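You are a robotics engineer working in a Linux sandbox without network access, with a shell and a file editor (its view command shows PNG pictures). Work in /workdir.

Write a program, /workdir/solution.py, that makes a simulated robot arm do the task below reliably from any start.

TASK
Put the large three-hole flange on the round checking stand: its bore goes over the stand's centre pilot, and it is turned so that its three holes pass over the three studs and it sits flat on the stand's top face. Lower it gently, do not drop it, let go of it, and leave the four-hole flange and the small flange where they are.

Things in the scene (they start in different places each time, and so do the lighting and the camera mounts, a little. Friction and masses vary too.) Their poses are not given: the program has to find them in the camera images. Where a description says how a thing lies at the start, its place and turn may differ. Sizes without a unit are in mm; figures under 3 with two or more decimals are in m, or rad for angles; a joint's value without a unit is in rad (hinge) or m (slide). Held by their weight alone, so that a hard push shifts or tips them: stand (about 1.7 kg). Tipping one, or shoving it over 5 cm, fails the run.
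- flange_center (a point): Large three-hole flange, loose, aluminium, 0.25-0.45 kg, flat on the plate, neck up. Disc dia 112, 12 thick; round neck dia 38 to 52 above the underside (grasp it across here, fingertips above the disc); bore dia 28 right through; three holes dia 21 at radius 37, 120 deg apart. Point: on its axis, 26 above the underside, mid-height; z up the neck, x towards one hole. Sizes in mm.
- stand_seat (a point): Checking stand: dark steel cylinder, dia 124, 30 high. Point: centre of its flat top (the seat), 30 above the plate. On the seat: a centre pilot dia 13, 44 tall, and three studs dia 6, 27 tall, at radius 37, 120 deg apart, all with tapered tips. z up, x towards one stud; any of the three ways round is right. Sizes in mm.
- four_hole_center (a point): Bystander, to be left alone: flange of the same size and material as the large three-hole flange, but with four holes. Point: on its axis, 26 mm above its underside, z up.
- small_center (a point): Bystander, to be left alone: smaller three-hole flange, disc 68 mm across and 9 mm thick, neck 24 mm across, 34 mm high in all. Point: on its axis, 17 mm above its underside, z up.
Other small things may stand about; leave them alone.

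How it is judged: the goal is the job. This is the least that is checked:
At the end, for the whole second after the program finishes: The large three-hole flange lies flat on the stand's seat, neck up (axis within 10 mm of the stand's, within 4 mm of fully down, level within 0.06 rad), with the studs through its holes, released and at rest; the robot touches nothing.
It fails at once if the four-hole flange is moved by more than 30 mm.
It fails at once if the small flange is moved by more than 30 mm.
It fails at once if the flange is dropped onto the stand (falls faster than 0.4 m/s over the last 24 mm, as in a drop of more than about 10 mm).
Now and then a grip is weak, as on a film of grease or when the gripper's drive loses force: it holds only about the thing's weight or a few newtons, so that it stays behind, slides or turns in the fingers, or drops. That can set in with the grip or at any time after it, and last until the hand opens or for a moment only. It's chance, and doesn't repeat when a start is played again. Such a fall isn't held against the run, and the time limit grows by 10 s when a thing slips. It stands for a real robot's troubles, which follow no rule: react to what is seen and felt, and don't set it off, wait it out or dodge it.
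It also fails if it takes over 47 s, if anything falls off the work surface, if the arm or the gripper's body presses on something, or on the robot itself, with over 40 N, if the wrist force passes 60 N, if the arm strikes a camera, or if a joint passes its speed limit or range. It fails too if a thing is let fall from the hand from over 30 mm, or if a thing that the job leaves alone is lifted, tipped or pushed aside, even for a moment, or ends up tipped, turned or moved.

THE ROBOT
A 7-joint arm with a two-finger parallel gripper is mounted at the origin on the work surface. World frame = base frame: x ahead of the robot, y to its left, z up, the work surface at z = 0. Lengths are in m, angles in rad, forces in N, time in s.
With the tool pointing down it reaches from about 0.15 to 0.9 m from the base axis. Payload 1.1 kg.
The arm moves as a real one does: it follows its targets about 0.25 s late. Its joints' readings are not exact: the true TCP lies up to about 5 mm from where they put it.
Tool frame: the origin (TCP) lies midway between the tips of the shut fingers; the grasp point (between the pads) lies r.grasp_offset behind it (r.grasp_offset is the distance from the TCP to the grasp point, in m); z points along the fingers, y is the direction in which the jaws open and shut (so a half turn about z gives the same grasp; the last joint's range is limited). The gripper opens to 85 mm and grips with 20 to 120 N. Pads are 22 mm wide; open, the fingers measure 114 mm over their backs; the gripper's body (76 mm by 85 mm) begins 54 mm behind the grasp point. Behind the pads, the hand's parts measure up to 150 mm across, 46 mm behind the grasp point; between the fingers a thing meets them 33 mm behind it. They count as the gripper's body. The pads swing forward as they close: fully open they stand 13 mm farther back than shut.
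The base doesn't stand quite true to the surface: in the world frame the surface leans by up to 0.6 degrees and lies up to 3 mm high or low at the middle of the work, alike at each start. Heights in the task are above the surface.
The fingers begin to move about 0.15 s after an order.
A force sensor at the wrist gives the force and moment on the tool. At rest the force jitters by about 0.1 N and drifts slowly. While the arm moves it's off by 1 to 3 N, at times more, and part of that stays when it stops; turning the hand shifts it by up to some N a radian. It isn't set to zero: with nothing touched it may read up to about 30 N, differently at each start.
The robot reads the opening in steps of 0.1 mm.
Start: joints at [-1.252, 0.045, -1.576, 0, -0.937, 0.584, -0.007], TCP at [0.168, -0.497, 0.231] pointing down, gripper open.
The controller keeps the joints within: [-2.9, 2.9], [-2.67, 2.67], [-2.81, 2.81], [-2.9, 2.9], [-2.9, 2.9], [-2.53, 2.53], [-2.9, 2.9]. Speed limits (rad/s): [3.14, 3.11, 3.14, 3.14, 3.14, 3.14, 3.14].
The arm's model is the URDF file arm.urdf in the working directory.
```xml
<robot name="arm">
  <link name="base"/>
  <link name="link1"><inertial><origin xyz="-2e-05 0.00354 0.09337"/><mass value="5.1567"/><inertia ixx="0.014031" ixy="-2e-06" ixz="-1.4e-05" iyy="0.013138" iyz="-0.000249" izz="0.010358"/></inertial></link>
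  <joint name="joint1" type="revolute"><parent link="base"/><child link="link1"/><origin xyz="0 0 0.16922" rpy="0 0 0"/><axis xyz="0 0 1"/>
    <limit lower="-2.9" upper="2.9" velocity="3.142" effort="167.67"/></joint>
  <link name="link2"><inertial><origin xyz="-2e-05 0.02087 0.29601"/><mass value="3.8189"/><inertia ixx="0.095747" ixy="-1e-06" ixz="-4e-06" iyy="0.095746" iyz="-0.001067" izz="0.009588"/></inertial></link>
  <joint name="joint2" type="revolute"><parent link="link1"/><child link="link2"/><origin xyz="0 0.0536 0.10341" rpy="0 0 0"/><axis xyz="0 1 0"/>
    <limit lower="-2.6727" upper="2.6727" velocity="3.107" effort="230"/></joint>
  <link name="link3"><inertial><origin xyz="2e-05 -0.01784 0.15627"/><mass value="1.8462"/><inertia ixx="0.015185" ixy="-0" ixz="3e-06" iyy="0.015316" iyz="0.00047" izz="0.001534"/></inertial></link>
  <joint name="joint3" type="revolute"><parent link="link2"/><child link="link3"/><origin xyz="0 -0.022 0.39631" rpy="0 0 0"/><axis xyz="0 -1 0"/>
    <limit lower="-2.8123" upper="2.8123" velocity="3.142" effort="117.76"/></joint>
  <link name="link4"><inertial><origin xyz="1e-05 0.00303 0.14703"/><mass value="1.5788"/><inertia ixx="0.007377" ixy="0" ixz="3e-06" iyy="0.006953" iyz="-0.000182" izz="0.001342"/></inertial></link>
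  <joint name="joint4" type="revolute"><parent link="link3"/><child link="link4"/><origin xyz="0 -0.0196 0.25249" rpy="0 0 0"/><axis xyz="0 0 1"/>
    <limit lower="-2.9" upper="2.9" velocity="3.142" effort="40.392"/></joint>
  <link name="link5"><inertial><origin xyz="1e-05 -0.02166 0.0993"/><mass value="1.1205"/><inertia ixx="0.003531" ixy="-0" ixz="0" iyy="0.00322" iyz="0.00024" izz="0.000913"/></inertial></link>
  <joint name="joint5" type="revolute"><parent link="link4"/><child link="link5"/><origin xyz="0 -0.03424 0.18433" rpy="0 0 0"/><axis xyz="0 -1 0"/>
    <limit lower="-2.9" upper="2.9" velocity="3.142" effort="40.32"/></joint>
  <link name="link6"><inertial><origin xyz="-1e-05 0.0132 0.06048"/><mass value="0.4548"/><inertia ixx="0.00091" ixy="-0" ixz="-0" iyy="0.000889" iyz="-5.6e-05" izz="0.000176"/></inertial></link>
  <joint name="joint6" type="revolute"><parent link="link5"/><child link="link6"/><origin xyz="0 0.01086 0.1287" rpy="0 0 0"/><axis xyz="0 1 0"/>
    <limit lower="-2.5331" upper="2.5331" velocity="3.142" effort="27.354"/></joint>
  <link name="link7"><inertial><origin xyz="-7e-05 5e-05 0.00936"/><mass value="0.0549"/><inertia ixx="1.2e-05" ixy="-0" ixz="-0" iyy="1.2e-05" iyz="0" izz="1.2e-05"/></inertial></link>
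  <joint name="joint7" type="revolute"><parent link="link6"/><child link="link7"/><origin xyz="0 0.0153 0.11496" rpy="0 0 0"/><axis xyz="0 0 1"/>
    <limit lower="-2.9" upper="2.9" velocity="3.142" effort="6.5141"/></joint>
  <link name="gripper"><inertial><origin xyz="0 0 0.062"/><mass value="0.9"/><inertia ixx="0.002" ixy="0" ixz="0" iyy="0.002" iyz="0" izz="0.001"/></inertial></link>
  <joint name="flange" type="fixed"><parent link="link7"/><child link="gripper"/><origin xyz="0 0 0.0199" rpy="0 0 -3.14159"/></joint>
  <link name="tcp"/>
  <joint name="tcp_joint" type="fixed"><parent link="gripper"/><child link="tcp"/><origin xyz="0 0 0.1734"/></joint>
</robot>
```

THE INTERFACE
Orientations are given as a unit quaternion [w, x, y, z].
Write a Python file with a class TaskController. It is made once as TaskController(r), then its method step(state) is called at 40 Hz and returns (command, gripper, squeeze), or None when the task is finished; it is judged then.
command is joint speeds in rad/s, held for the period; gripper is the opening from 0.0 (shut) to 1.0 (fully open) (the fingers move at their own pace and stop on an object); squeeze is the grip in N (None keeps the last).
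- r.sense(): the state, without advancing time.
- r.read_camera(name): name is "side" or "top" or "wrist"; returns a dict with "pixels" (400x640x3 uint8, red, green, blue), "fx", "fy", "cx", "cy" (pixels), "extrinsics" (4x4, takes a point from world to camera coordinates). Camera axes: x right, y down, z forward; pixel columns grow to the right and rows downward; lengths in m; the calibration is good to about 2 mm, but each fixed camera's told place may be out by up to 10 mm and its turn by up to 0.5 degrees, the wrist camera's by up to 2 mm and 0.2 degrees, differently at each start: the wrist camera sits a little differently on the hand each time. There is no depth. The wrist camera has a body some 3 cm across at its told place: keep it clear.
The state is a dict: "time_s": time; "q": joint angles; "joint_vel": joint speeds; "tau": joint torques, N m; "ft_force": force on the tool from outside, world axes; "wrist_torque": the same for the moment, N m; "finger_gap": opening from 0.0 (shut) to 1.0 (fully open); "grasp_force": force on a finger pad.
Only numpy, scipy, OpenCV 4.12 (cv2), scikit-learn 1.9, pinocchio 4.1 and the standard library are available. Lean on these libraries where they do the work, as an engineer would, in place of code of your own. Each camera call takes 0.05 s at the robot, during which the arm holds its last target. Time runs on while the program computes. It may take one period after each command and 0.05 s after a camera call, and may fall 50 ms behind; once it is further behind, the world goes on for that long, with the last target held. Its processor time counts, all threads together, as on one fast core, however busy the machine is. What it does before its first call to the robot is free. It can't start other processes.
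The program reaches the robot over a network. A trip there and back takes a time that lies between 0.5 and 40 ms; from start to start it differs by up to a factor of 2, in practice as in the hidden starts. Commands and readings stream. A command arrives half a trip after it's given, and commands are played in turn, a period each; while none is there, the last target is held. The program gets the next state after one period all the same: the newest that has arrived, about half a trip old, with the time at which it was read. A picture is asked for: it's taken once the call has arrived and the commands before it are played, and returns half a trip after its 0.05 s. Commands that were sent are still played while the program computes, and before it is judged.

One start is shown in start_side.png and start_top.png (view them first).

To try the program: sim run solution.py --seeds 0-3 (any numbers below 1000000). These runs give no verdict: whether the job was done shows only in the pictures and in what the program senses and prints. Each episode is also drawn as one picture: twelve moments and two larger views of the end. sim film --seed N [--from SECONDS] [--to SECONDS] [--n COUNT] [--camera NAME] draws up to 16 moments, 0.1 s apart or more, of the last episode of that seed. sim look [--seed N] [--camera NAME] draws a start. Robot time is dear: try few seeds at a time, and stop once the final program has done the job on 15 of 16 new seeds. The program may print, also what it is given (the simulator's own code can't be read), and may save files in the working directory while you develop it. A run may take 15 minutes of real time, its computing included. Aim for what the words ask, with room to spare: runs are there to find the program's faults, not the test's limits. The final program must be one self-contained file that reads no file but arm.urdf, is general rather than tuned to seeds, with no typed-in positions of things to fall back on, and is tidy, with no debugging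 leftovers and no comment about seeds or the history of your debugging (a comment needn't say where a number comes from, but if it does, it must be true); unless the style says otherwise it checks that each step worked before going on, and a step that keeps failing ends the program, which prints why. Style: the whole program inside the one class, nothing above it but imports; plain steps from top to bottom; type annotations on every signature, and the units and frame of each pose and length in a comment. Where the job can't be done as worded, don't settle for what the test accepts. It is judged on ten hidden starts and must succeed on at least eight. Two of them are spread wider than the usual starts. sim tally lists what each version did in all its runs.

View /workdir/start_side.png

View /workdir/start_top.png

```bash
cd /workdir; ls -la; sim --help; sim run --help; sim look --help; sim film --help; cat arm.urdf | head -50; nproc; which python python3
```

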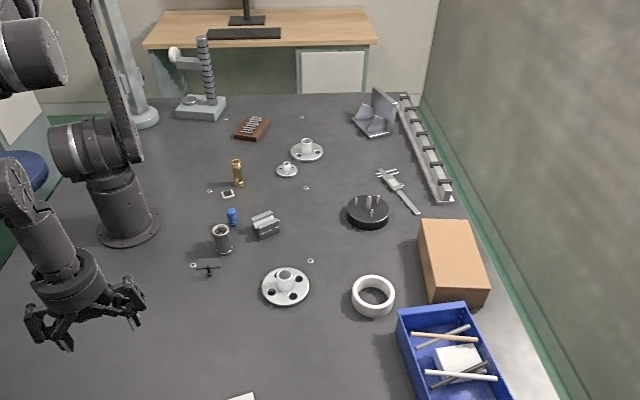

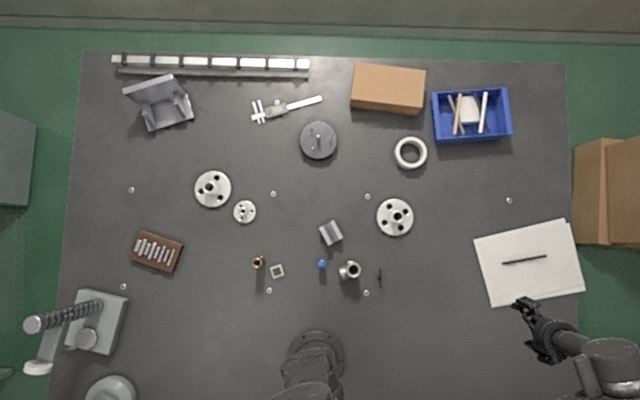

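```text
total 700
drwxr-xr-x  3 agent agent   4096 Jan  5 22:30 .
drwxr-xr-x 23 root  root    4096 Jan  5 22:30 ..
-rw-r--r--  1 agent agent   3468 Jan  1  1970 arm.urdf
drwxr-xr-x  2 agent agent   4096 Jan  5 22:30 pics
-rw-r--r--  1 agent agent 346569 Jan  1  1970 start_side.png
-rw-r--r--  1 agent agent 348529 Jan  1  1970 start_top.png
usage: sim [-h] {run,look,film,tally} ...

positional arguments:
  {run,look,film,tally}

options:
  -h, --help            show this help message and exit
usage: sim run [-h] [--seeds SEEDS] [--film] program

positional arguments:
  program

options:
  -h, --help     show this help message and exit
  --seeds SEEDS
  --film
usage: sim look [-h] [--seed SEED] [--camera CAMERA]

options:
  -h, --help       show this help message and exit
  --seed SEED
  --camera CAMERA
usage: sim film [-h] [--seed SEED] [--from START] [--to STOP] [--n N]
                [--camera CAMERA]

options:
  -h, --help       show this help message and exit
  --seed SEED
  --from START
  --to STOP
  --n N
  --camera CAMERA
<robot name="arm">
  <link name="base"/>
  <link name="link1"><inertial><origin xyz="-2e-05 0.00354 0.09337"/><mass value="5.1567"/><inertia ixx="0.014031" ixy="-2e-06" ixz="-1.4e-05" iyy="0.013138" iyz="-0.000249" izz="0.010358"/></inertial></link>
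  <joint name="joint1" type="revolute"><parent link="base"/><child link="link1"/><origin xyz="0 0 0.16922" rpy="0 0 0"/><axis xyz="0 0 1"/>
    <limit lower="-2.9" upper="2.9" velocity="3.142" effort="167.67"/></joint>
  <link name="link2"><inertial><origin xyz="-2e-05 0.02087 0.29601"/><mass value="3.8189"/><inertia ixx="0.095747" ixy="-1e-06" ixz="-4e-06" iyy="0.095746" iyz="-0.001067" izz="0.009588"/></inertial></link>
  <joint name="joint2" type="revolute"><parent link="link1"/><child link="link2"/><origin xyz="0 0.0536 0.10341" rpy="0 0 0"/><axis xyz="0 1 0"/>
    <limit lower="-2.6727" upper="2.6727" velocity="3.107" effort="230"/></joint>
  <link name="link3"><inertial><origin xyz="2e-05 -0.01784 0.15627"/><mass value="1.8462"/><inertia ixx="0.015185" ixy="-0" ixz="3e-06" iyy="0.015316" iyz="0.00047" izz="0.001534"/></inertial></link>
  <joint name="joint3" type="revolute"><parent link="link2"/><child link="link3"/><origin xyz="0 -0.022 0.39631" rpy="0 0 0"/><axis xyz="0 -1 0"/>
    <limit lower="-2.8123" upper="2.8123" velocity="3.142" effort="117.76"/></joint>
  <link name="link4"><inertial><origin xyz="1e-05 0.00303 0.14703"/><mass value="1.5788"/><inertia ixx="0.007377" ixy="0" ixz="3e-06" iyy="0.006953" iyz="-0.000182" izz="0.001342"/></inertial></link>
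  <joint name="joint4" type="revolute"><parent link="link3"/><child link="link4"/><origin xyz="0 -0.0196 0.25249" rpy="0 0 0"/><axis xyz="0 0 1"/>
    <limit lower="-2.9" upper="2.9" velocity="3.142" effort="40.392"/></joint>
  <link name="link5"><inertial><origin xyz="1e-05 -0.02166 0.0993"/><mass value="1.1205"/><inertia ixx="0.003531" ixy="-0" ixz="0" iyy="0.00322" iyz="0.00024" izz="0.000913"/></inertial></link>
  <joint name="joint5" type="revolute"><parent link="link4"/><child link="link5"/><origin xyz="0 -0.03424 0.18433" rpy="0 0 0"/><axis xyz="0 -1 0"/>
    <limit lower="-2.9" upper="2.9" velocity="3.142" effort="40.32"/></joint>
  <link name="link6"><inertial><origin xyz="-1e-05 0.0132 0.06048"/><mass value="0.4548"/><inertia ixx="0.00091" ixy="-0" ixz="-0" iyy="0.000889" iyz="-5.6e-05" izz="0.000176"/></inertial></link>
  <joint name="joint6" type="revolute"><parent link="link5"/><child link="link6"/><origin xyz="0 0.01086 0.1287" rpy="0 0 0"/><axis xyz="0 1 0"/>
    <limit lower="-2.5331" upper="2.5331" velocity="3.142" effort="27.354"/></joint>
  <link name="link7"><inertial><origin xyz="-7e-05 5e-05 0.00936"/><mass value="0.0549"/><inertia ixx="1.2e-05" ixy="-0" ixz="-0" iyy="1.2e-05" iyz="0" izz="1.2e-05"/></inertial></link>
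  <joint name="joint7" type="revolute"><parent link="link6"/><child link="link7"/><origin xyz="0 0.0153 0.11496" rpy="0 0 0"/><axis xyz="0 0 1"/>
    <limit lower="-2.9" upper="2.9" velocity="3.142" effort="6.5141"/></joint>
  <link name="gripper"><inertial><origin xyz="0 0 0.062"/><mass value="0.9"/><inertia ixx="0.002" ixy="0" ixz="0" iyy="0.002" iyz="0" izz="0.001"/></inertial></link>
  <joint name="flange" type="fixed"><parent link="link7"/><child link="gripper"/><origin xyz="0 0 0.0199" rpy="0 0 -3.14159"/></joint>
  <link name="tcp"/>
  <joint name="tcp_joint" type="fixed"><parent link="gripper"/><child link="tcp"/><origin xyz="0 0 0.1734"/></joint>
</robot>4
/bin/python
/bin/python3
```

```bash
cd /workdir; for s in 1 2 3 4 5 6; do sim look --seed $s --camera top; done; sim look --seed 1 --camera wrist; sim look --seed 1; ls pics; sim tally; python -c "import cv2,pinocchio,sklearn,matplotlib;print('ok')"
```

```text
picture: /workdir/pics/look_1.png
picture: /workdir/pics/look_2.png
picture: /workdir/pics/look_3.png
picture: /workdir/pics/look_4.png
picture: /workdir/pics/look_5.png
picture: /workdir/pics/look_6.png
picture: /workdir/pics/look_7.png
picture: /workdir/pics/look_8.png
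look_1.png
look_2.png
look_3.png
look_4.png
look_5.png
look_6.png
look_7.png
look_8.png
no runs yet
Traceback (most recent call last):
  File "<string>", line 1, in <module>
    import cv2,pinocchio,sklearn,matplotlib;print('ok')
    ^^^^^^^^^^^^^^^^^^^^^^^^^^^^^^^^^^^^^^^
ModuleNotFoundError: No module named 'matplotlib'
```

```bash
cd /workdir; python -c "
import cv2,numpy as np
I=[cv2.imread(f'pics/look_{i}.png') for i in range(1,9)]
print([i.shape for i in I])
cv2.imwrite('m.png',np.vstack([np.hstack(I[i:i+2]) for i in (0,2,4)]))"
```

View /workdir/m.png

View /workdir/pics/look_7.png

```text
[(400, 640, 3), (400, 640, 3), (400, 640, 3), (400, 640, 3), (400, 640, 3), (400, 640, 3), (400, 640, 3), (400, 640, 3)]
```

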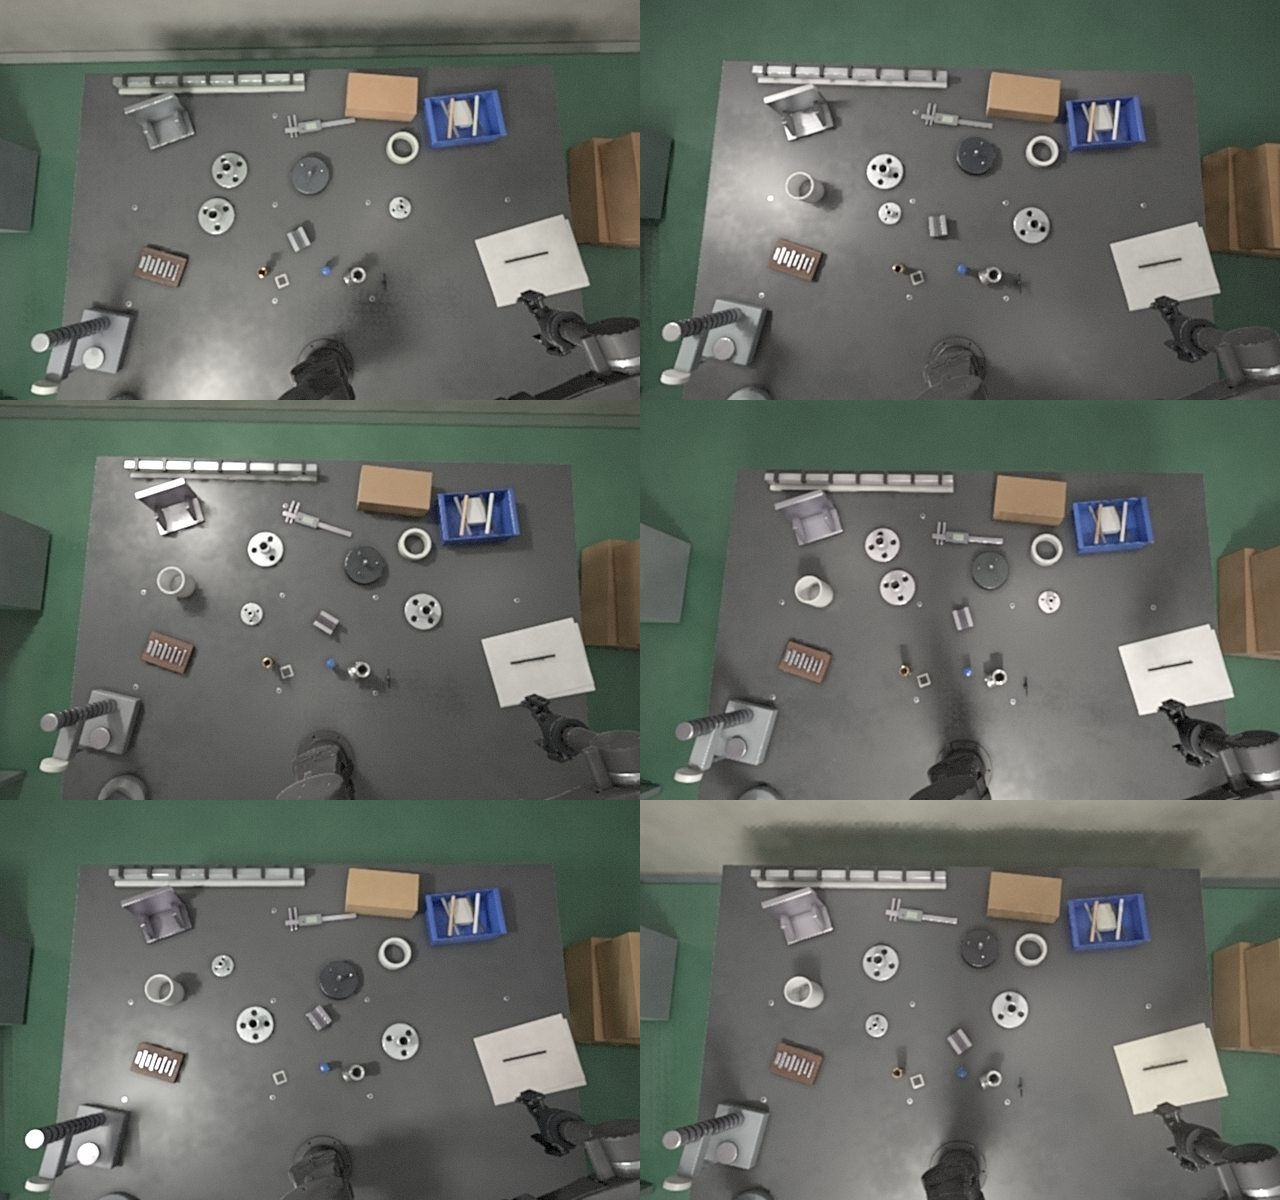

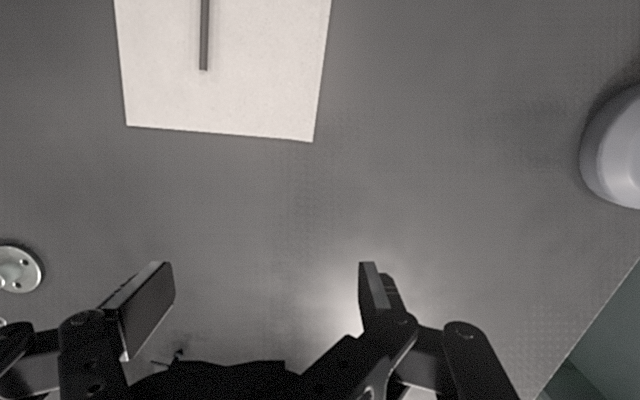

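```bash
cd /workdir; mkdir -p data; cat > probe.py <<'E'
import numpy as np, pickle, time, os
class TaskController:
    def __init__(s,r):
        s.r=r
    def step(s,st):
        d={n:s.r.read_camera(n) for n in ('top','side','wrist')}
        d['state']=st
        print(st, s.r.grasp_offset, [a for a in dir(s.r) if a[0]!='_'])
        pickle.dump(d,open('data/start_%d.pkl'%(time.time_ns()),'wb'))
        return None
E
sim run probe.py --seeds 0-3; ls data
cat > a.py <<'E'
import pickle,glob,numpy as np,pinocchio as pin
np.set_printoptions(precision=4,suppress=True)
m=pin.buildModelFromUrdf('arm.urdf');D=m.createData()
for f in sorted(glob.glob('data/start*')):
    d=pickle.load(open(f,'rb'))
    pin.framesForwardKinematics(m,D,np.array(d['state']['q']));T=D.oMf[m.getFrameId('tcp')].homogeneous
    for n in ('top','side','wrist'):
        c=d[n];print(n,{k:v for k,v in c.items() if k not in('pixels','extrinsics')});print(np.linalg.inv(c['extrinsics'])[:3])
    print(T);print(np.linalg.inv(T)@np.linalg.inv(c['extrinsics']))
E
python a.py
```

```text
seed 0: ran (1.45 s)
  peaks (forces smoothed over 0.04 s; joint_speed as a share of its limit): {'wrist_N': 0.02, 'joint_speed': 0.0}
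  printed:
    {'time_s': 0.0, 'q': array([-1.25251953e+00,  4.51992805e-02, -1.57650814e+00,  8.01383421e-05,
           -9.36930784e-01,  5.84353023e-01, -7.46807462e-03]), 'joint_vel': array([-1.09426626e-03, -5.12195069e-04, -1.40829064e-03,  6.64229571e-05,
            1.16425804e-03,  1.21974138e-03, -2.01717831e-04]), 'tau': array([ 9.93829644e-02, -2.31843637e+01,  2.13600382e+01, -6.62179871e-01,
            1.49544958e+00,  2.03918848e-02,  1.94207294e-02]), 'ft_force': array([  4.52212393,   8.82070616, -14.78292308]), 'wrist_torque': array([ 0.2872367 , -0.01361389,  0.07766247]), 'grasp_force': 0.0, 'finger_gap': 0.9995901639344263} 0.0187 ['IKError', 'grasp_offset', 'read_camera', 'sense']
seed 1: ran (1.45 s)
  peaks (forces smoothed over 0.04 s; joint_speed as a share of its limit): {'wrist_N': 0.02, 'joint_speed': 0.0}
  printed:
    {'time_s': 0.0, 'q': array([-1.25249896e+00,  4.52181300e-02, -1.57653682e+00,  5.96652874e-05,
           -9.36924974e-01,  5.84407426e-01, -7.50872847e-03]), 'joint_vel': array([-9.52808225e-04, -1.52942311e-04,  4.37304152e-04,  9.03281749e-04,
            1.28568657e-03,  4.85463746e-04,  7.54242416e-05]), 'tau': array([ 1.02211345e-01, -2.31633178e+01,  2.13701557e+01, -6.37127153e-01,
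            1.51419695e+00,  2.84749617e-02,  1.90912082e-02]), 'ft_force': array([ 1.34923951, -8.31693017, -3.80949151]), 'wrist_torque': array([ 0.02399812, -0.01237809,  0.01775977]), 'grasp_force': 0.0, 'finger_gap': 0.9995901639344263} 0.0187 ['IKError', 'grasp_offset', 'read_camera', 'sense']
seed 2: ran (1.46 s)
  peaks (forces smoothed over 0.04 s; joint_speed as a share of its limit): {'wrist_N': 0.02, 'joint_speed': 0.0}
  printed:
    {'time_s': 0.0, 'q': array([-1.25247127e+00,  4.52188340e-02, -1.57652359e+00,  7.82203330e-05,
           -9.36947351e-01,  5.84423927e-01, -7.49502123e-03]), 'joint_vel': array([ 4.76111441e-04,  2.33020906e-04, -2.74248917e-05, -6.38809733e-04,
            1.16626963e-03, -8.12580033e-06, -2.23600668e-04]), 'tau': array([ 9.90032894e-02, -2.31826355e+01,  2.13387010e+01, -6.62409431e-01,
            1.50121531e+00,  2.18202359e-02, -3.34367364e-03]), 'ft_force': array([ -0.33695257,  -3.24499588, -12.66179305]), 'wrist_torque': array([ 0.07437861, -0.18596537,  0.04426538]), 'grasp_force': 0.0, 'finger_gap': 0.9995901639344263} 0.0187 ['IKError', 'grasp_offset', 'read_camera', 'sense']
seed 3: ran (1.46 s)
  peaks (forces smoothed over 0.04 s; joint_speed as a share of its limit): {'wrist_N': 0.02, 'joint_speed': 0.0}
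  printed:
    {'time_s': 0.0, 'q': array([-1.25249122e+00,  4.52151332e-02, -1.57654414e+00,  7.58829407e-05,
           -9.36897291e-01,  5.84396588e-01, -7.48853560e-03]), 'joint_vel': array([-2.88348749e-05,  4.23940060e-04, -7.98044942e-04, -4.13578877e-04,
            6.97604916e-04, -8.37405338e-04, -3.49751288e-04]), 'tau': array([  0.1203703 , -23.17364822,  21.34968882,  -0.6816296 ,
             1.50066816,   0.03403577,   0.02348356]), 'ft_force': array([ 4.13541926, -0.06930938,  0.28329771]), 'wrist_torque': array([-0.00572323, -0.05682394,  0.02818751]), 'grasp_force': 0.0, 'finger_gap': 0.9995901639344263} 0.0187 ['IKError', 'grasp_offset', 'read_camera', 'sense']
4 run
start_1799188271933642865.pkl
start_1799188272140873823.pkl
start_1799188272237736833.pkl
start_1799188272958114288.pkl
top {'fx': 380.4872521491239, 'fy': 380.4872521491239, 'cx': 320.8698049077528, 'cy': 195.87215651733578}
[[ 0.0139 -0.9877  0.1558  0.3368]
 [-0.9994 -0.0187 -0.0295  0.0326]
 [ 0.0321 -0.1553 -0.9873  1.2158]]
side {'fx': 412.5749755158759, 'fy': 412.5749755158759, 'cx': 310.0961460322162, 'cy': 199.5602017970872}
[[ 0.9994 -0.0146  0.0315  0.4928]
 [-0.033  -0.6838  0.7289 -0.84  ]
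 [ 0.0109 -0.7295 -0.6839  0.8401]]
wrist {'fx': 314.0912843523315, 'fy': 314.0912843523315, 'cx': 319.12740678765726, 'cy': 202.99869204926117}
[[-0.9478 -0.3049 -0.0935  0.1693]
 [-0.3189  0.9043  0.2838 -0.5782]
 [-0.002   0.2988 -0.9543  0.3737]]
[[ 0.3201 -0.9474 -0.0004  0.1679]
 [-0.9474 -0.3201  0.0015 -0.497 ]
 [-0.0015 -0.0001 -1.      0.2306]
 [ 0.      0.      0.      1.    ]]
[[-0.0012 -0.9548 -0.2974  0.0772]
 [ 1.     -0.0006 -0.0022  0.0246]
 [ 0.0019 -0.2974  0.9548 -0.1432]
 [ 0.      0.      0.      1.    ]]
top {'fx': 380.4872521491239, 'fy': 380.4872521491239, 'cx': 320.8698049077528, 'cy': 195.87215651733578}
[[-0.0198 -0.9871  0.1587  0.3218]
 [-0.9998  0.0197 -0.0025  0.0175]
 [-0.0007 -0.1587 -0.9873  1.2061]]
side {'fx': 412.5749755158759, 'fy': 412.5749755158759, 'cx': 310.0961460322162, 'cy': 199.5602017970872}
[[ 0.9987 -0.048   0.0156  0.4954]
 [-0.0437 -0.6656  0.7451 -0.8465]
 [-0.0254 -0.7448 -0.6668  0.8177]]
wrist {'fx': 314.0912843523315, 'fy': 314.0912843523315, 'cx': 319.12740678765726, 'cy': 202.99869204926117}
[[-0.9478 -0.3049 -0.0935  0.1693]
 [-0.3189  0.9043  0.2838 -0.5782]
 [-0.002   0.2988 -0.9543  0.3737]]
[[ 0.3201 -0.9474 -0.0004  0.1679]
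 [-0.9474 -0.3201  0.0014 -0.497 ]
 [-0.0015 -0.0001 -1.      0.2306]
 [ 0.      0.      0.      1.    ]]
[[-0.0012 -0.9547 -0.2974  0.0772]
 [ 1.     -0.0006 -0.0022  0.0246]
 [ 0.0019 -0.2974  0.9547 -0.1432]
 [ 0.      0.      0.      1.    ]]
top {'fx': 380.4872521491239, 'fy': 380.4872521491239, 'cx': 320.8698049077528, 'cy': 195.87215651733578}
[[ 0.0234 -0.992   0.1239  0.3493]
 [-0.9997 -0.0233  0.0021  0.0161]
 [ 0.0009 -0.1239 -0.9923  1.2159]]
side {'fx': 412.5749755158759, 'fy': 412.5749755158759, 'cx': 310.0961460322162, 'cy': 199.5602017970872}
[[ 0.9995 -0.0147  0.0262  0.4751]
 [-0.0293 -0.6672  0.7443 -0.8328]
 [ 0.0065 -0.7448 -0.6673  0.8053]]
wrist {'fx': 314.0912843523315, 'fy': 314.0912843523315, 'cx': 319.12740678765726, 'cy': 202.99869204926117}
[[-0.9478 -0.3049 -0.0935  0.1693]
 [-0.3189  0.9043  0.2838 -0.5782]
 [-0.002   0.2988 -0.9543  0.3737]]
[[ 0.3201 -0.9474 -0.0004  0.1679]
 [-0.9474 -0.3201  0.0014 -0.497 ]
 [-0.0015 -0.0001 -1.      0.2306]
 [ 0.      0.      0.      1.    ]]
[[-0.0012 -0.9547 -0.2975  0.0772]
 [ 1.     -0.0005 -0.0022  0.0246]
 [ 0.0019 -0.2975  0.9547 -0.1432]
 [ 0.      0.      0.      1.    ]]
top {'fx': 380.4872521491239, 'fy': 380.4872521491239, 'cx': 320.8698049077528, 'cy': 195.87215651733578}
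[[-0.0101 -0.9887  0.1497  0.3442]
 [-0.9999  0.0089 -0.0089  0.0053]
 [ 0.0075 -0.1498 -0.9887  1.1882]]
side {'fx': 412.5749755158759, 'fy': 412.5749755158759, 'cx': 310.0961460322162, 'cy': 199.5602017970872}
[[ 0.9998 -0.0114  0.0149  0.4956]
 [-0.0187 -0.6558  0.7547 -0.8605]
 [ 0.0011 -0.7548 -0.6559  0.8028]]
wrist {'fx': 314.0912843523315, 'fy': 314.0912843523315, 'cx': 319.12740678765726, 'cy': 202.99869204926117}
[[-0.9478 -0.3049 -0.0935  0.1693]
 [-0.3189  0.9043  0.2838 -0.5782]
 [-0.002   0.2988 -0.9543  0.3737]]
[[ 0.32   -0.9474 -0.0004  0.1679]
 [-0.9474 -0.32    0.0014 -0.497 ]
 [-0.0014 -0.0001 -1.      0.2306]
 [ 0.      0.      0.      1.    ]]
[[-0.0011 -0.9547 -0.2975  0.0772]
 [ 1.     -0.0005 -0.0021  0.0246]
 [ 0.0019 -0.2975  0.9547 -0.1432]
 [ 0.      0.      0.      1.    ]]
```

```bash
cd /workdir; mkdir -p looks; for s in $(seq 10 49); do p=$(sim look --seed $s --camera top | cut -d' ' -f2); mv $p looks/top_$s.png; done
cat > a.py <<'E'
import cv2,numpy as np
I=[cv2.imread(f'looks/top_{i}.png')[90:290,150:470] for i in range(10,50)]
cv2.imwrite('m.png',np.vstack([np.hstack(I[i:i+5]) for i in range(0,40,5)]))
E
python a.py; sim tally
```

View /workdir/m.png

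```text
version 1, probe.py: 4 runs, on seeds 0-3; peak wrist force 0 N, highest fall 0 mm, largest shift of a thing to be left alone 0 mm
The program as it stands hasn't run.
```

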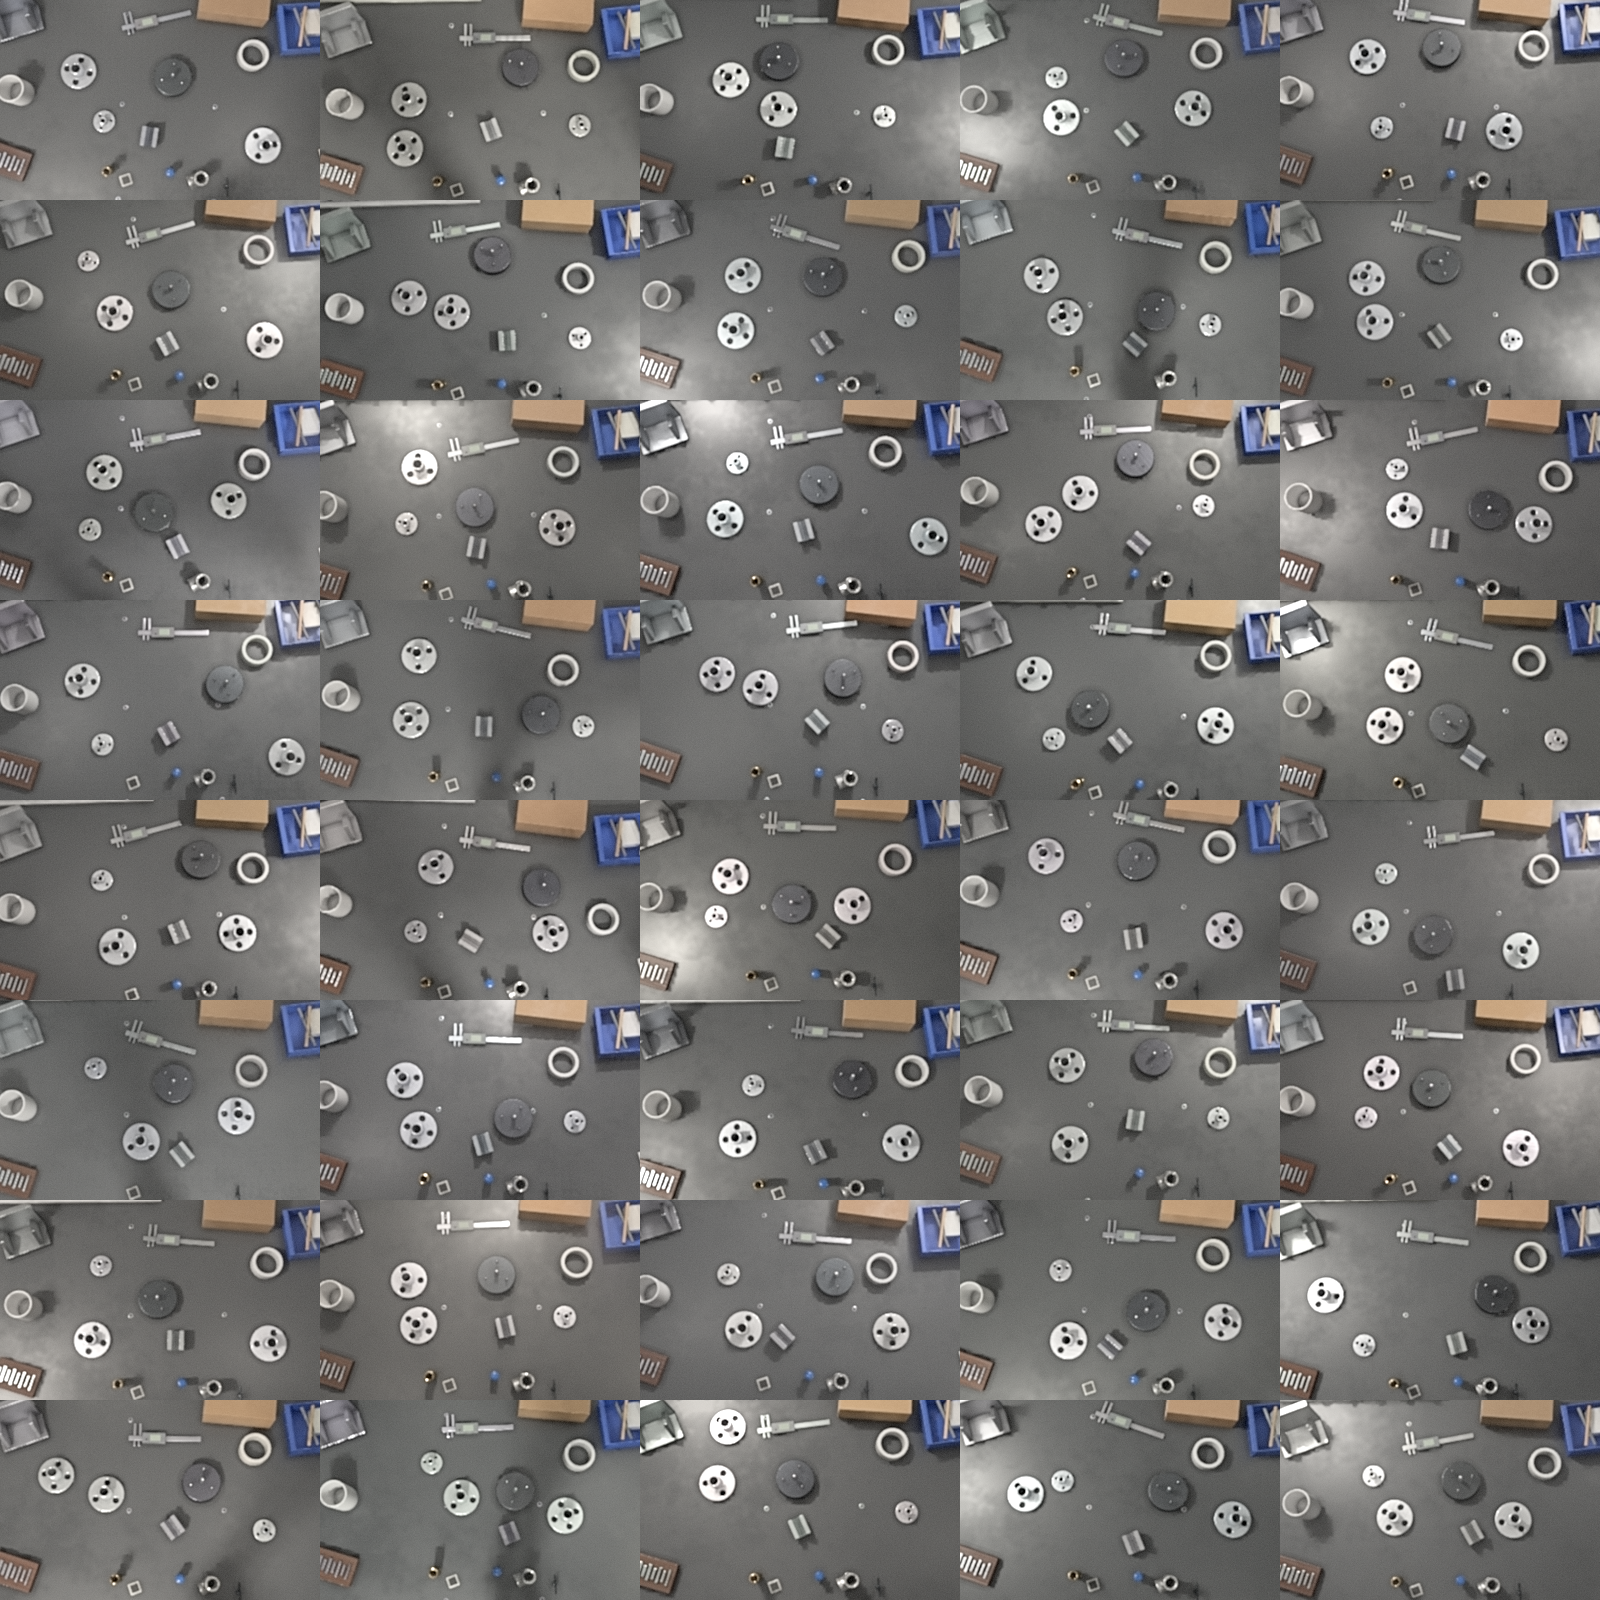

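```bash
cd /workdir; cat > coarse.py <<'E'
import cv2,numpy as np
from scipy import ndimage
def project(c,P):
    E=c['extrinsics'];p=P@E[:3,:3].T+E[:3,3]
    return p[...,:2]/p[...,2:]*[c['fx'],c['fy']]+[c['cx'],c['cy']]
def rings(c,R,h,n=4,res=.003):
    xs=np.arange(.15,.95,res);ys=np.arange(-.6,.6,res)
    G=np.stack([*np.meshgrid(xs,ys,indexing='ij'),np.full((len(xs),len(ys)),h)],-1)
    uv=project(c,G).astype('f4')
    g=cv2.remap(cv2.cvtColor(c['pixels'],cv2.COLOR_RGB2GRAY).astype('f4'),uv,None,cv2.INTER_LINEAR)
    gx=cv2.Sobel(g,-1,1,0)/8;gy=cv2.Sobel(g,-1,0,1)/8
    m=gx*gx+gy*gy+2.5**2
    k=int(R/res)+4;y,x=np.mgrid[-k:k+1,-k:k+1];a=np.arctan2(y,x);rr=np.hypot(x,y)
    w=np.exp(-.5*((rr-R/res)/.8)**2);w/=w.sum()
    s=cv2.filter2D((gx*gx-gy*gy)/m,-1,w*np.cos(2*a))+cv2.filter2D(2*gx*gy/m,-1,w*np.sin(2*a))
    wi=(rr<R/res*.9)*(rr>R/res*.4)*1.;wo=(rr>R/res+1.5)*(rr<k)*1.
    ratio=cv2.filter2D(g,-1,wi/wi.sum())/(cv2.filter2D(g,-1,wo/wo.sum())+1)
    pk=np.argwhere((s==ndimage.maximum_filter(s,15)));pk=pk[np.argsort(-s[tuple(pk.T)])][:n]
    return [(G[i,j],s[i,j],ratio[i,j]) for i,j in pk]
if __name__=='__main__':
    import pickle,glob
    C=[pickle.load(open(f,'rb'))['top'] for f in sorted(glob.glob('data/start*'))]
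    C+=[dict(C[1],pixels=cv2.imread(f'looks/top_{i}.png')[...,::-1].copy()) for i in range(10,50)]
    for c in C:
        print(' || '.join(' '.join('(%.2f %.2f s%.2f r%.1f)'%(p[0],p[1],s,r) for p,s,r in rings(c,R,h,n)) for R,h,n in((.062,.03,4),(.056,.012,4))))
E
python coarse.py
```

```text
(0.60 0.23 s0.85 r1.7) (0.43 -0.23 s0.80 r1.7) (0.67 -0.26 s0.67 r1.7) (0.66 -0.04 s0.61 r0.9) || (0.60 0.24 s0.96 r2.0) (0.44 -0.23 s0.93 r2.0) (0.68 -0.26 s0.83 r2.0) (0.95 0.33 s0.52 r1.0)
(0.60 0.30 s0.81 r1.4) (0.46 0.34 s0.80 r1.5) (0.57 0.05 s0.69 r1.2) (0.67 -0.25 s0.62 r1.6) || (0.46 0.35 s0.94 r1.8) (0.60 0.31 s0.91 r1.7) (0.67 -0.25 s0.85 r1.9) (0.59 0.05 s0.67 r1.2)
(0.64 0.20 s0.87 r1.7) (0.45 -0.30 s0.80 r1.7) (0.66 -0.28 s0.66 r1.4) (0.60 -0.12 s0.62 r0.9) || (0.65 0.20 s0.97 r2.2) (0.46 -0.30 s0.92 r1.9) (0.68 -0.28 s0.83 r2.0) (0.53 0.48 s0.51 r1.1)
(0.45 0.29 s0.86 r1.7) (0.47 -0.12 s0.83 r1.9) (0.63 -0.26 s0.64 r1.7) (0.62 -0.07 s0.61 r1.1) || (0.45 0.30 s0.96 r2.0) (0.47 -0.11 s0.95 r2.3) (0.64 -0.27 s0.85 r1.9) (0.94 0.23 s0.56 r1.0)
(0.63 0.30 s0.82 r1.6) (0.39 -0.27 s0.77 r1.8) (0.68 -0.25 s0.64 r1.7) (0.61 0.02 s0.57 r1.1) || (0.38 -0.27 s0.95 r2.1) (0.63 0.31 s0.92 r1.7) (0.68 -0.25 s0.84 r2.0) (0.57 0.51 s0.54 r1.4)
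(0.39 0.28 s0.75 r1.6) (0.53 0.27 s0.74 r1.7) (0.63 -0.28 s0.66 r1.5) (0.63 -0.08 s0.59 r1.0) || (0.54 0.28 s0.95 r2.0) (0.39 0.29 s0.94 r1.9) (0.65 -0.28 s0.85 r1.7) (0.53 0.48 s0.59 r1.5)
(0.60 0.27 s0.84 r2.0) (0.50 0.12 s0.84 r1.9) (0.69 -0.22 s0.64 r1.4) (0.66 0.11 s0.60 r1.1) || (0.51 0.12 s0.93 r2.2) (0.61 0.27 s0.93 r2.2) (0.70 -0.24 s0.75 r2.0) (0.54 0.51 s0.57 r1.4)
(0.48 0.23 s0.83 r1.8) (0.50 -0.18 s0.81 r1.7) (0.68 -0.24 s0.67 r1.5) (0.67 0.04 s0.66 r1.2) || (0.48 0.24 s0.98 r2.1) (0.50 -0.18 s0.94 r2.0) (0.69 -0.23 s0.84 r1.8) (0.95 0.24 s0.53 r1.0)
(0.67 0.28 s0.86 r1.6) (0.43 -0.14 s0.82 r1.6) (0.70 0.04 s0.69 r1.2) (0.69 -0.25 s0.65 r1.1) || (0.43 -0.15 s0.95 r1.9) (0.68 0.28 s0.93 r1.9) (0.69 -0.25 s0.77 r0.8) (0.71 0.05 s0.57 r1.3)
(0.49 0.19 s0.80 r1.6) (0.40 -0.27 s0.79 r1.7) (0.56 0.01 s0.65 r1.1) (0.68 -0.26 s0.63 r1.1) || (0.40 -0.28 s0.97 r1.9) (0.50 0.20 s0.94 r1.9) (0.68 -0.26 s0.76 r0.9) (0.57 0.02 s0.64 r1.2)
(0.49 0.14 s0.77 r1.6) (0.59 -0.25 s0.75 r1.3) (0.54 0.28 s0.73 r1.6) (0.68 0.01 s0.68 r1.2) || (0.55 0.28 s0.95 r1.9) (0.50 0.14 s0.94 r1.8) (0.60 -0.25 s0.80 r1.2) (0.68 0.01 s0.69 r1.4)
(0.44 0.25 s0.84 r1.6) (0.61 0.23 s0.82 r1.7) (0.67 -0.31 s0.68 r1.6) (0.61 -0.02 s0.50 r1.0) || (0.44 0.26 s0.97 r1.9) (0.62 0.23 s0.95 r1.9) (0.67 -0.31 s0.87 r2.0) (0.55 0.49 s0.55 r1.2)
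(0.62 0.29 s0.79 r1.6) (0.48 0.22 s0.79 r1.5) (0.67 -0.26 s0.66 r1.5) (0.50 -0.06 s0.47 r1.0) || (0.48 0.23 s0.93 r1.7) (0.62 0.30 s0.92 r1.9) (0.67 -0.26 s0.84 r1.7) (0.80 -0.49 s0.46 r1.4)
(0.46 0.26 s0.78 r1.8) (0.60 0.29 s0.76 r1.7) (0.60 -0.27 s0.70 r1.3) (0.65 0.05 s0.61 r1.2) || (0.47 0.26 s0.95 r2.0) (0.61 0.29 s0.95 r1.9) (0.61 -0.27 s0.81 r1.2) (0.65 0.05 s0.58 r1.3)
(0.53 -0.16 s0.81 r1.7) (0.62 0.23 s0.81 r1.8) (0.65 -0.24 s0.71 r1.5) (0.56 0.51 s0.50 r1.9) || (0.53 -0.17 s0.95 r2.0) (0.63 0.23 s0.92 r2.0) (0.65 -0.25 s0.84 r1.6) (0.55 0.52 s0.55 r1.5)
(0.64 0.24 s0.82 r1.5) (0.44 -0.19 s0.77 r1.5) (0.64 -0.22 s0.67 r1.2) (0.51 0.06 s0.67 r1.2) || (0.65 0.24 s0.93 r1.7) (0.44 -0.19 s0.92 r1.8) (0.66 -0.22 s0.75 r1.7) (0.51 0.07 s0.59 r1.3)
(0.47 0.28 s0.85 r1.8) (0.41 -0.35 s0.84 r1.8) (0.58 -0.01 s0.76 r1.4) (0.68 -0.22 s0.71 r1.6) || (0.48 0.29 s0.94 r2.1) (0.41 -0.35 s0.91 r2.0) (0.69 -0.23 s0.86 r2.1) (0.58 -0.01 s0.59 r1.3)
(0.55 0.17 s0.85 r1.8) (0.46 0.29 s0.82 r1.7) (0.66 -0.01 s0.77 r1.3) (0.63 -0.21 s0.68 r1.0) || (0.56 0.18 s0.98 r2.2) (0.47 0.29 s0.96 r2.0) (0.63 -0.22 s0.77 r0.8) (0.67 -0.00 s0.77 r1.5)
(0.50 0.16 s0.85 r1.8) (0.45 -0.25 s0.77 r1.7) (0.60 -0.31 s0.67 r1.7) (0.50 -0.11 s0.54 r0.9) || (0.50 0.17 s0.97 r2.2) (0.45 -0.24 s0.92 r1.9) (0.60 -0.32 s0.86 r1.9) (0.94 0.12 s0.52 r1.0)
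(0.59 0.29 s0.81 r1.6) (0.35 -0.33 s0.79 r1.5) (0.58 -0.16 s0.63 r1.2) (0.68 -0.26 s0.60 r1.1) || (0.35 -0.34 s0.95 r1.8) (0.60 0.30 s0.95 r1.8) (0.68 -0.26 s0.72 r0.9) (0.59 -0.16 s0.66 r1.2)
(0.68 0.24 s0.79 r1.8) (0.47 0.26 s0.78 r1.6) (0.62 -0.21 s0.66 r1.5) (0.48 -0.14 s0.57 r1.1) || (0.47 0.27 s0.94 r1.8) (0.68 0.25 s0.94 r2.0) (0.63 -0.22 s0.82 r1.7) (0.56 0.49 s0.60 r1.5)
(0.62 0.31 s0.84 r1.6) (0.57 0.17 s0.78 r1.6) (0.65 -0.28 s0.66 r1.1) (0.60 -0.09 s0.66 r1.2) || (0.58 0.18 s0.95 r1.9) (0.63 0.32 s0.94 r1.8) (0.67 -0.29 s0.78 r1.8) (0.60 -0.09 s0.59 r1.3)
(0.44 -0.24 s0.85 r1.8) (0.62 0.32 s0.83 r1.7) (0.51 0.14 s0.63 r1.1) (0.66 -0.25 s0.60 r1.0) || (0.63 0.32 s0.96 r2.0) (0.45 -0.25 s0.96 r2.1) (0.67 -0.26 s0.69 r1.7) (0.51 0.15 s0.62 r1.2)
(0.61 0.16 s0.87 r1.9) (0.45 0.22 s0.86 r1.8) (0.65 -0.23 s0.70 r1.6) (0.46 0.02 s0.70 r1.3) || (0.62 0.17 s0.96 r2.3) (0.46 0.23 s0.96 r2.2) (0.66 -0.24 s0.87 r2.0) (0.75 0.49 s0.57 r1.3)
(0.42 -0.19 s0.85 r1.7) (0.38 0.19 s0.81 r1.7) (0.62 -0.24 s0.70 r1.2) (0.67 -0.08 s0.67 r1.1) || (0.43 -0.19 s0.95 r2.0) (0.39 0.19 s0.93 r2.0) (0.64 -0.25 s0.80 r1.7) (0.67 -0.08 s0.57 r1.2)
(0.64 0.19 s0.77 r1.7) (0.42 -0.16 s0.75 r1.5) (0.47 -0.33 s0.67 r1.5) (0.56 -0.14 s0.62 r1.0) || (0.42 -0.17 s0.95 r1.8) (0.65 0.19 s0.93 r1.9) (0.47 -0.33 s0.81 r1.6) (0.57 -0.15 s0.58 r1.1)
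(0.61 0.26 s0.87 r1.9) (0.51 -0.12 s0.82 r2.0) (0.65 -0.26 s0.73 r1.6) (0.52 0.08 s0.70 r1.2) || (0.62 0.27 s0.95 r2.1) (0.51 -0.12 s0.95 r2.2) (0.66 -0.26 s0.86 r1.9) (0.52 0.07 s0.55 r1.3)
(0.68 0.28 s0.85 r1.7) (0.43 -0.27 s0.83 r1.7) (0.66 -0.01 s0.71 r1.2) (0.70 -0.27 s0.70 r1.8) || (0.43 -0.28 s0.93 r1.9) (0.68 0.29 s0.91 r1.9) (0.71 -0.28 s0.90 r2.0) (0.57 0.50 s0.52 r1.4)
(0.45 0.27 s0.81 r1.6) (0.37 -0.19 s0.79 r1.8) (0.62 -0.27 s0.64 r1.1) (0.43 0.07 s0.51 r1.1) || (0.37 -0.20 s0.95 r2.1) (0.45 0.27 s0.95 r1.8) (0.62 -0.27 s0.74 r0.8) (0.42 0.08 s0.56 r1.1)
(0.48 -0.19 s0.79 r1.6) (0.41 0.11 s0.77 r1.7) (0.62 -0.23 s0.66 r1.3) (0.52 0.50 s0.55 r1.6) || (0.41 0.11 s0.92 r1.9) (0.48 -0.19 s0.92 r1.7) (0.62 -0.24 s0.82 r1.4) (0.53 0.50 s0.54 r1.4)
(0.59 0.29 s0.85 r1.7) (0.44 0.24 s0.84 r1.6) (0.64 -0.21 s0.65 r1.2) (0.47 -0.05 s0.63 r1.2) || (0.61 0.29 s0.94 r2.0) (0.44 0.25 s0.94 r1.8) (0.66 -0.22 s0.78 r1.5) (0.47 -0.05 s0.61 r1.2)
(0.41 0.24 s0.88 r1.8) (0.39 -0.27 s0.81 r1.8) (0.62 -0.30 s0.68 r1.8) (0.59 -0.11 s0.55 r1.0) || (0.42 0.25 s0.96 r2.1) (0.39 -0.26 s0.93 r2.2) (0.62 -0.31 s0.85 r2.1) (0.79 -0.48 s0.52 r1.5)
(0.64 0.22 s0.83 r1.5) (0.39 0.21 s0.79 r1.6) (0.67 -0.06 s0.63 r1.1) (0.63 -0.26 s0.56 r0.9) || (0.40 0.21 s0.93 r1.9) (0.65 0.22 s0.93 r1.8) (0.66 -0.27 s0.75 r1.4) (0.67 -0.06 s0.59 r1.2)
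(0.62 0.23 s0.85 r1.9) (0.38 -0.19 s0.80 r1.8) (0.56 0.08 s0.70 r1.1) (0.65 -0.22 s0.61 r1.0) || (0.38 -0.20 s0.97 r2.1) (0.63 0.24 s0.96 r2.2) (0.65 -0.22 s0.76 r0.9) (0.57 0.08 s0.67 r1.4)
(0.41 0.26 s0.83 r1.7) (0.39 -0.29 s0.79 r1.8) (0.65 -0.30 s0.63 r1.6) (0.54 0.06 s0.59 r1.0) || (0.41 0.26 s0.96 r1.9) (0.39 -0.29 s0.96 r2.1) (0.65 -0.29 s0.83 r2.0) (0.54 0.05 s0.53 r1.1)
(0.45 0.24 s0.85 r1.8) (0.59 0.27 s0.84 r1.8) (0.62 -0.01 s0.71 r1.2) (0.64 -0.25 s0.71 r1.2) || (0.61 0.28 s0.95 r2.1) (0.46 0.25 s0.95 r2.0) (0.65 -0.26 s0.79 r1.5) (0.62 -0.00 s0.64 r1.2)
(0.42 -0.23 s0.84 r1.6) (0.44 0.23 s0.83 r1.8) (0.61 -0.06 s0.69 r1.2) (0.62 -0.20 s0.61 r1.2) || (0.43 -0.23 s0.94 r1.9) (0.44 0.23 s0.92 r2.0) (0.63 -0.22 s0.74 r1.4) (0.61 -0.06 s0.59 r1.3)
(0.41 0.21 s0.85 r1.9) (0.46 -0.27 s0.83 r1.8) (0.68 -0.25 s0.73 r1.6) (0.50 -0.03 s0.53 r1.0) || (0.41 0.21 s0.95 r2.1) (0.46 -0.27 s0.91 r1.9) (0.68 -0.25 s0.90 r2.0) (0.55 0.51 s0.53 r1.4)
(0.56 0.40 s0.87 r1.5) (0.44 -0.24 s0.78 r1.6) (0.66 -0.25 s0.69 r1.4) (0.55 -0.13 s0.51 r0.9) || (0.56 0.42 s0.95 r1.8) (0.45 -0.23 s0.93 r1.9) (0.67 -0.24 s0.83 r1.9) (0.74 0.50 s0.59 r1.4)
(0.56 0.21 s0.85 r1.6) (0.62 0.37 s0.85 r1.6) (0.59 -0.08 s0.74 r1.2) (0.69 -0.25 s0.67 r1.8) || (0.62 0.38 s0.92 r1.8) (0.56 0.22 s0.90 r1.9) (0.70 -0.26 s0.89 r2.0) (0.59 -0.09 s0.60 r1.2)
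(0.55 0.11 s0.81 r1.7) (0.48 -0.22 s0.79 r1.8) (0.67 -0.26 s0.67 r1.6) (0.56 -0.06 s0.61 r1.2) || (0.48 -0.22 s0.95 r2.0) (0.54 0.11 s0.91 r2.0) (0.68 -0.27 s0.85 r1.8) (0.56 0.50 s0.54 r1.6)
(0.77 0.28 s0.84 r1.5) (0.59 0.31 s0.84 r1.8) (0.60 0.07 s0.70 r1.2) (0.70 -0.25 s0.70 r1.7) || (0.60 0.32 s0.96 r2.1) (0.72 -0.25 s0.88 r2.2) (0.79 0.29 s0.80 r1.5) (0.77 0.51 s0.55 r1.4)
(0.56 0.34 s0.87 r1.6) (0.46 -0.30 s0.81 r1.8) (0.67 -0.23 s0.69 r1.7) (0.56 -0.10 s0.63 r1.2) || (0.56 0.35 s0.95 r1.9) (0.47 -0.31 s0.92 r2.0) (0.68 -0.24 s0.86 r2.0) (0.79 0.48 s0.53 r1.5)
(0.48 0.19 s0.84 r1.7) (0.46 -0.18 s0.82 r1.8) (0.64 -0.28 s0.63 r1.6) (0.60 -0.01 s0.59 r1.0) || (0.48 0.20 s0.96 r2.0) (0.47 -0.18 s0.93 r2.1) (0.65 -0.29 s0.85 r1.8) (0.75 0.49 s0.53 r1.2)
```

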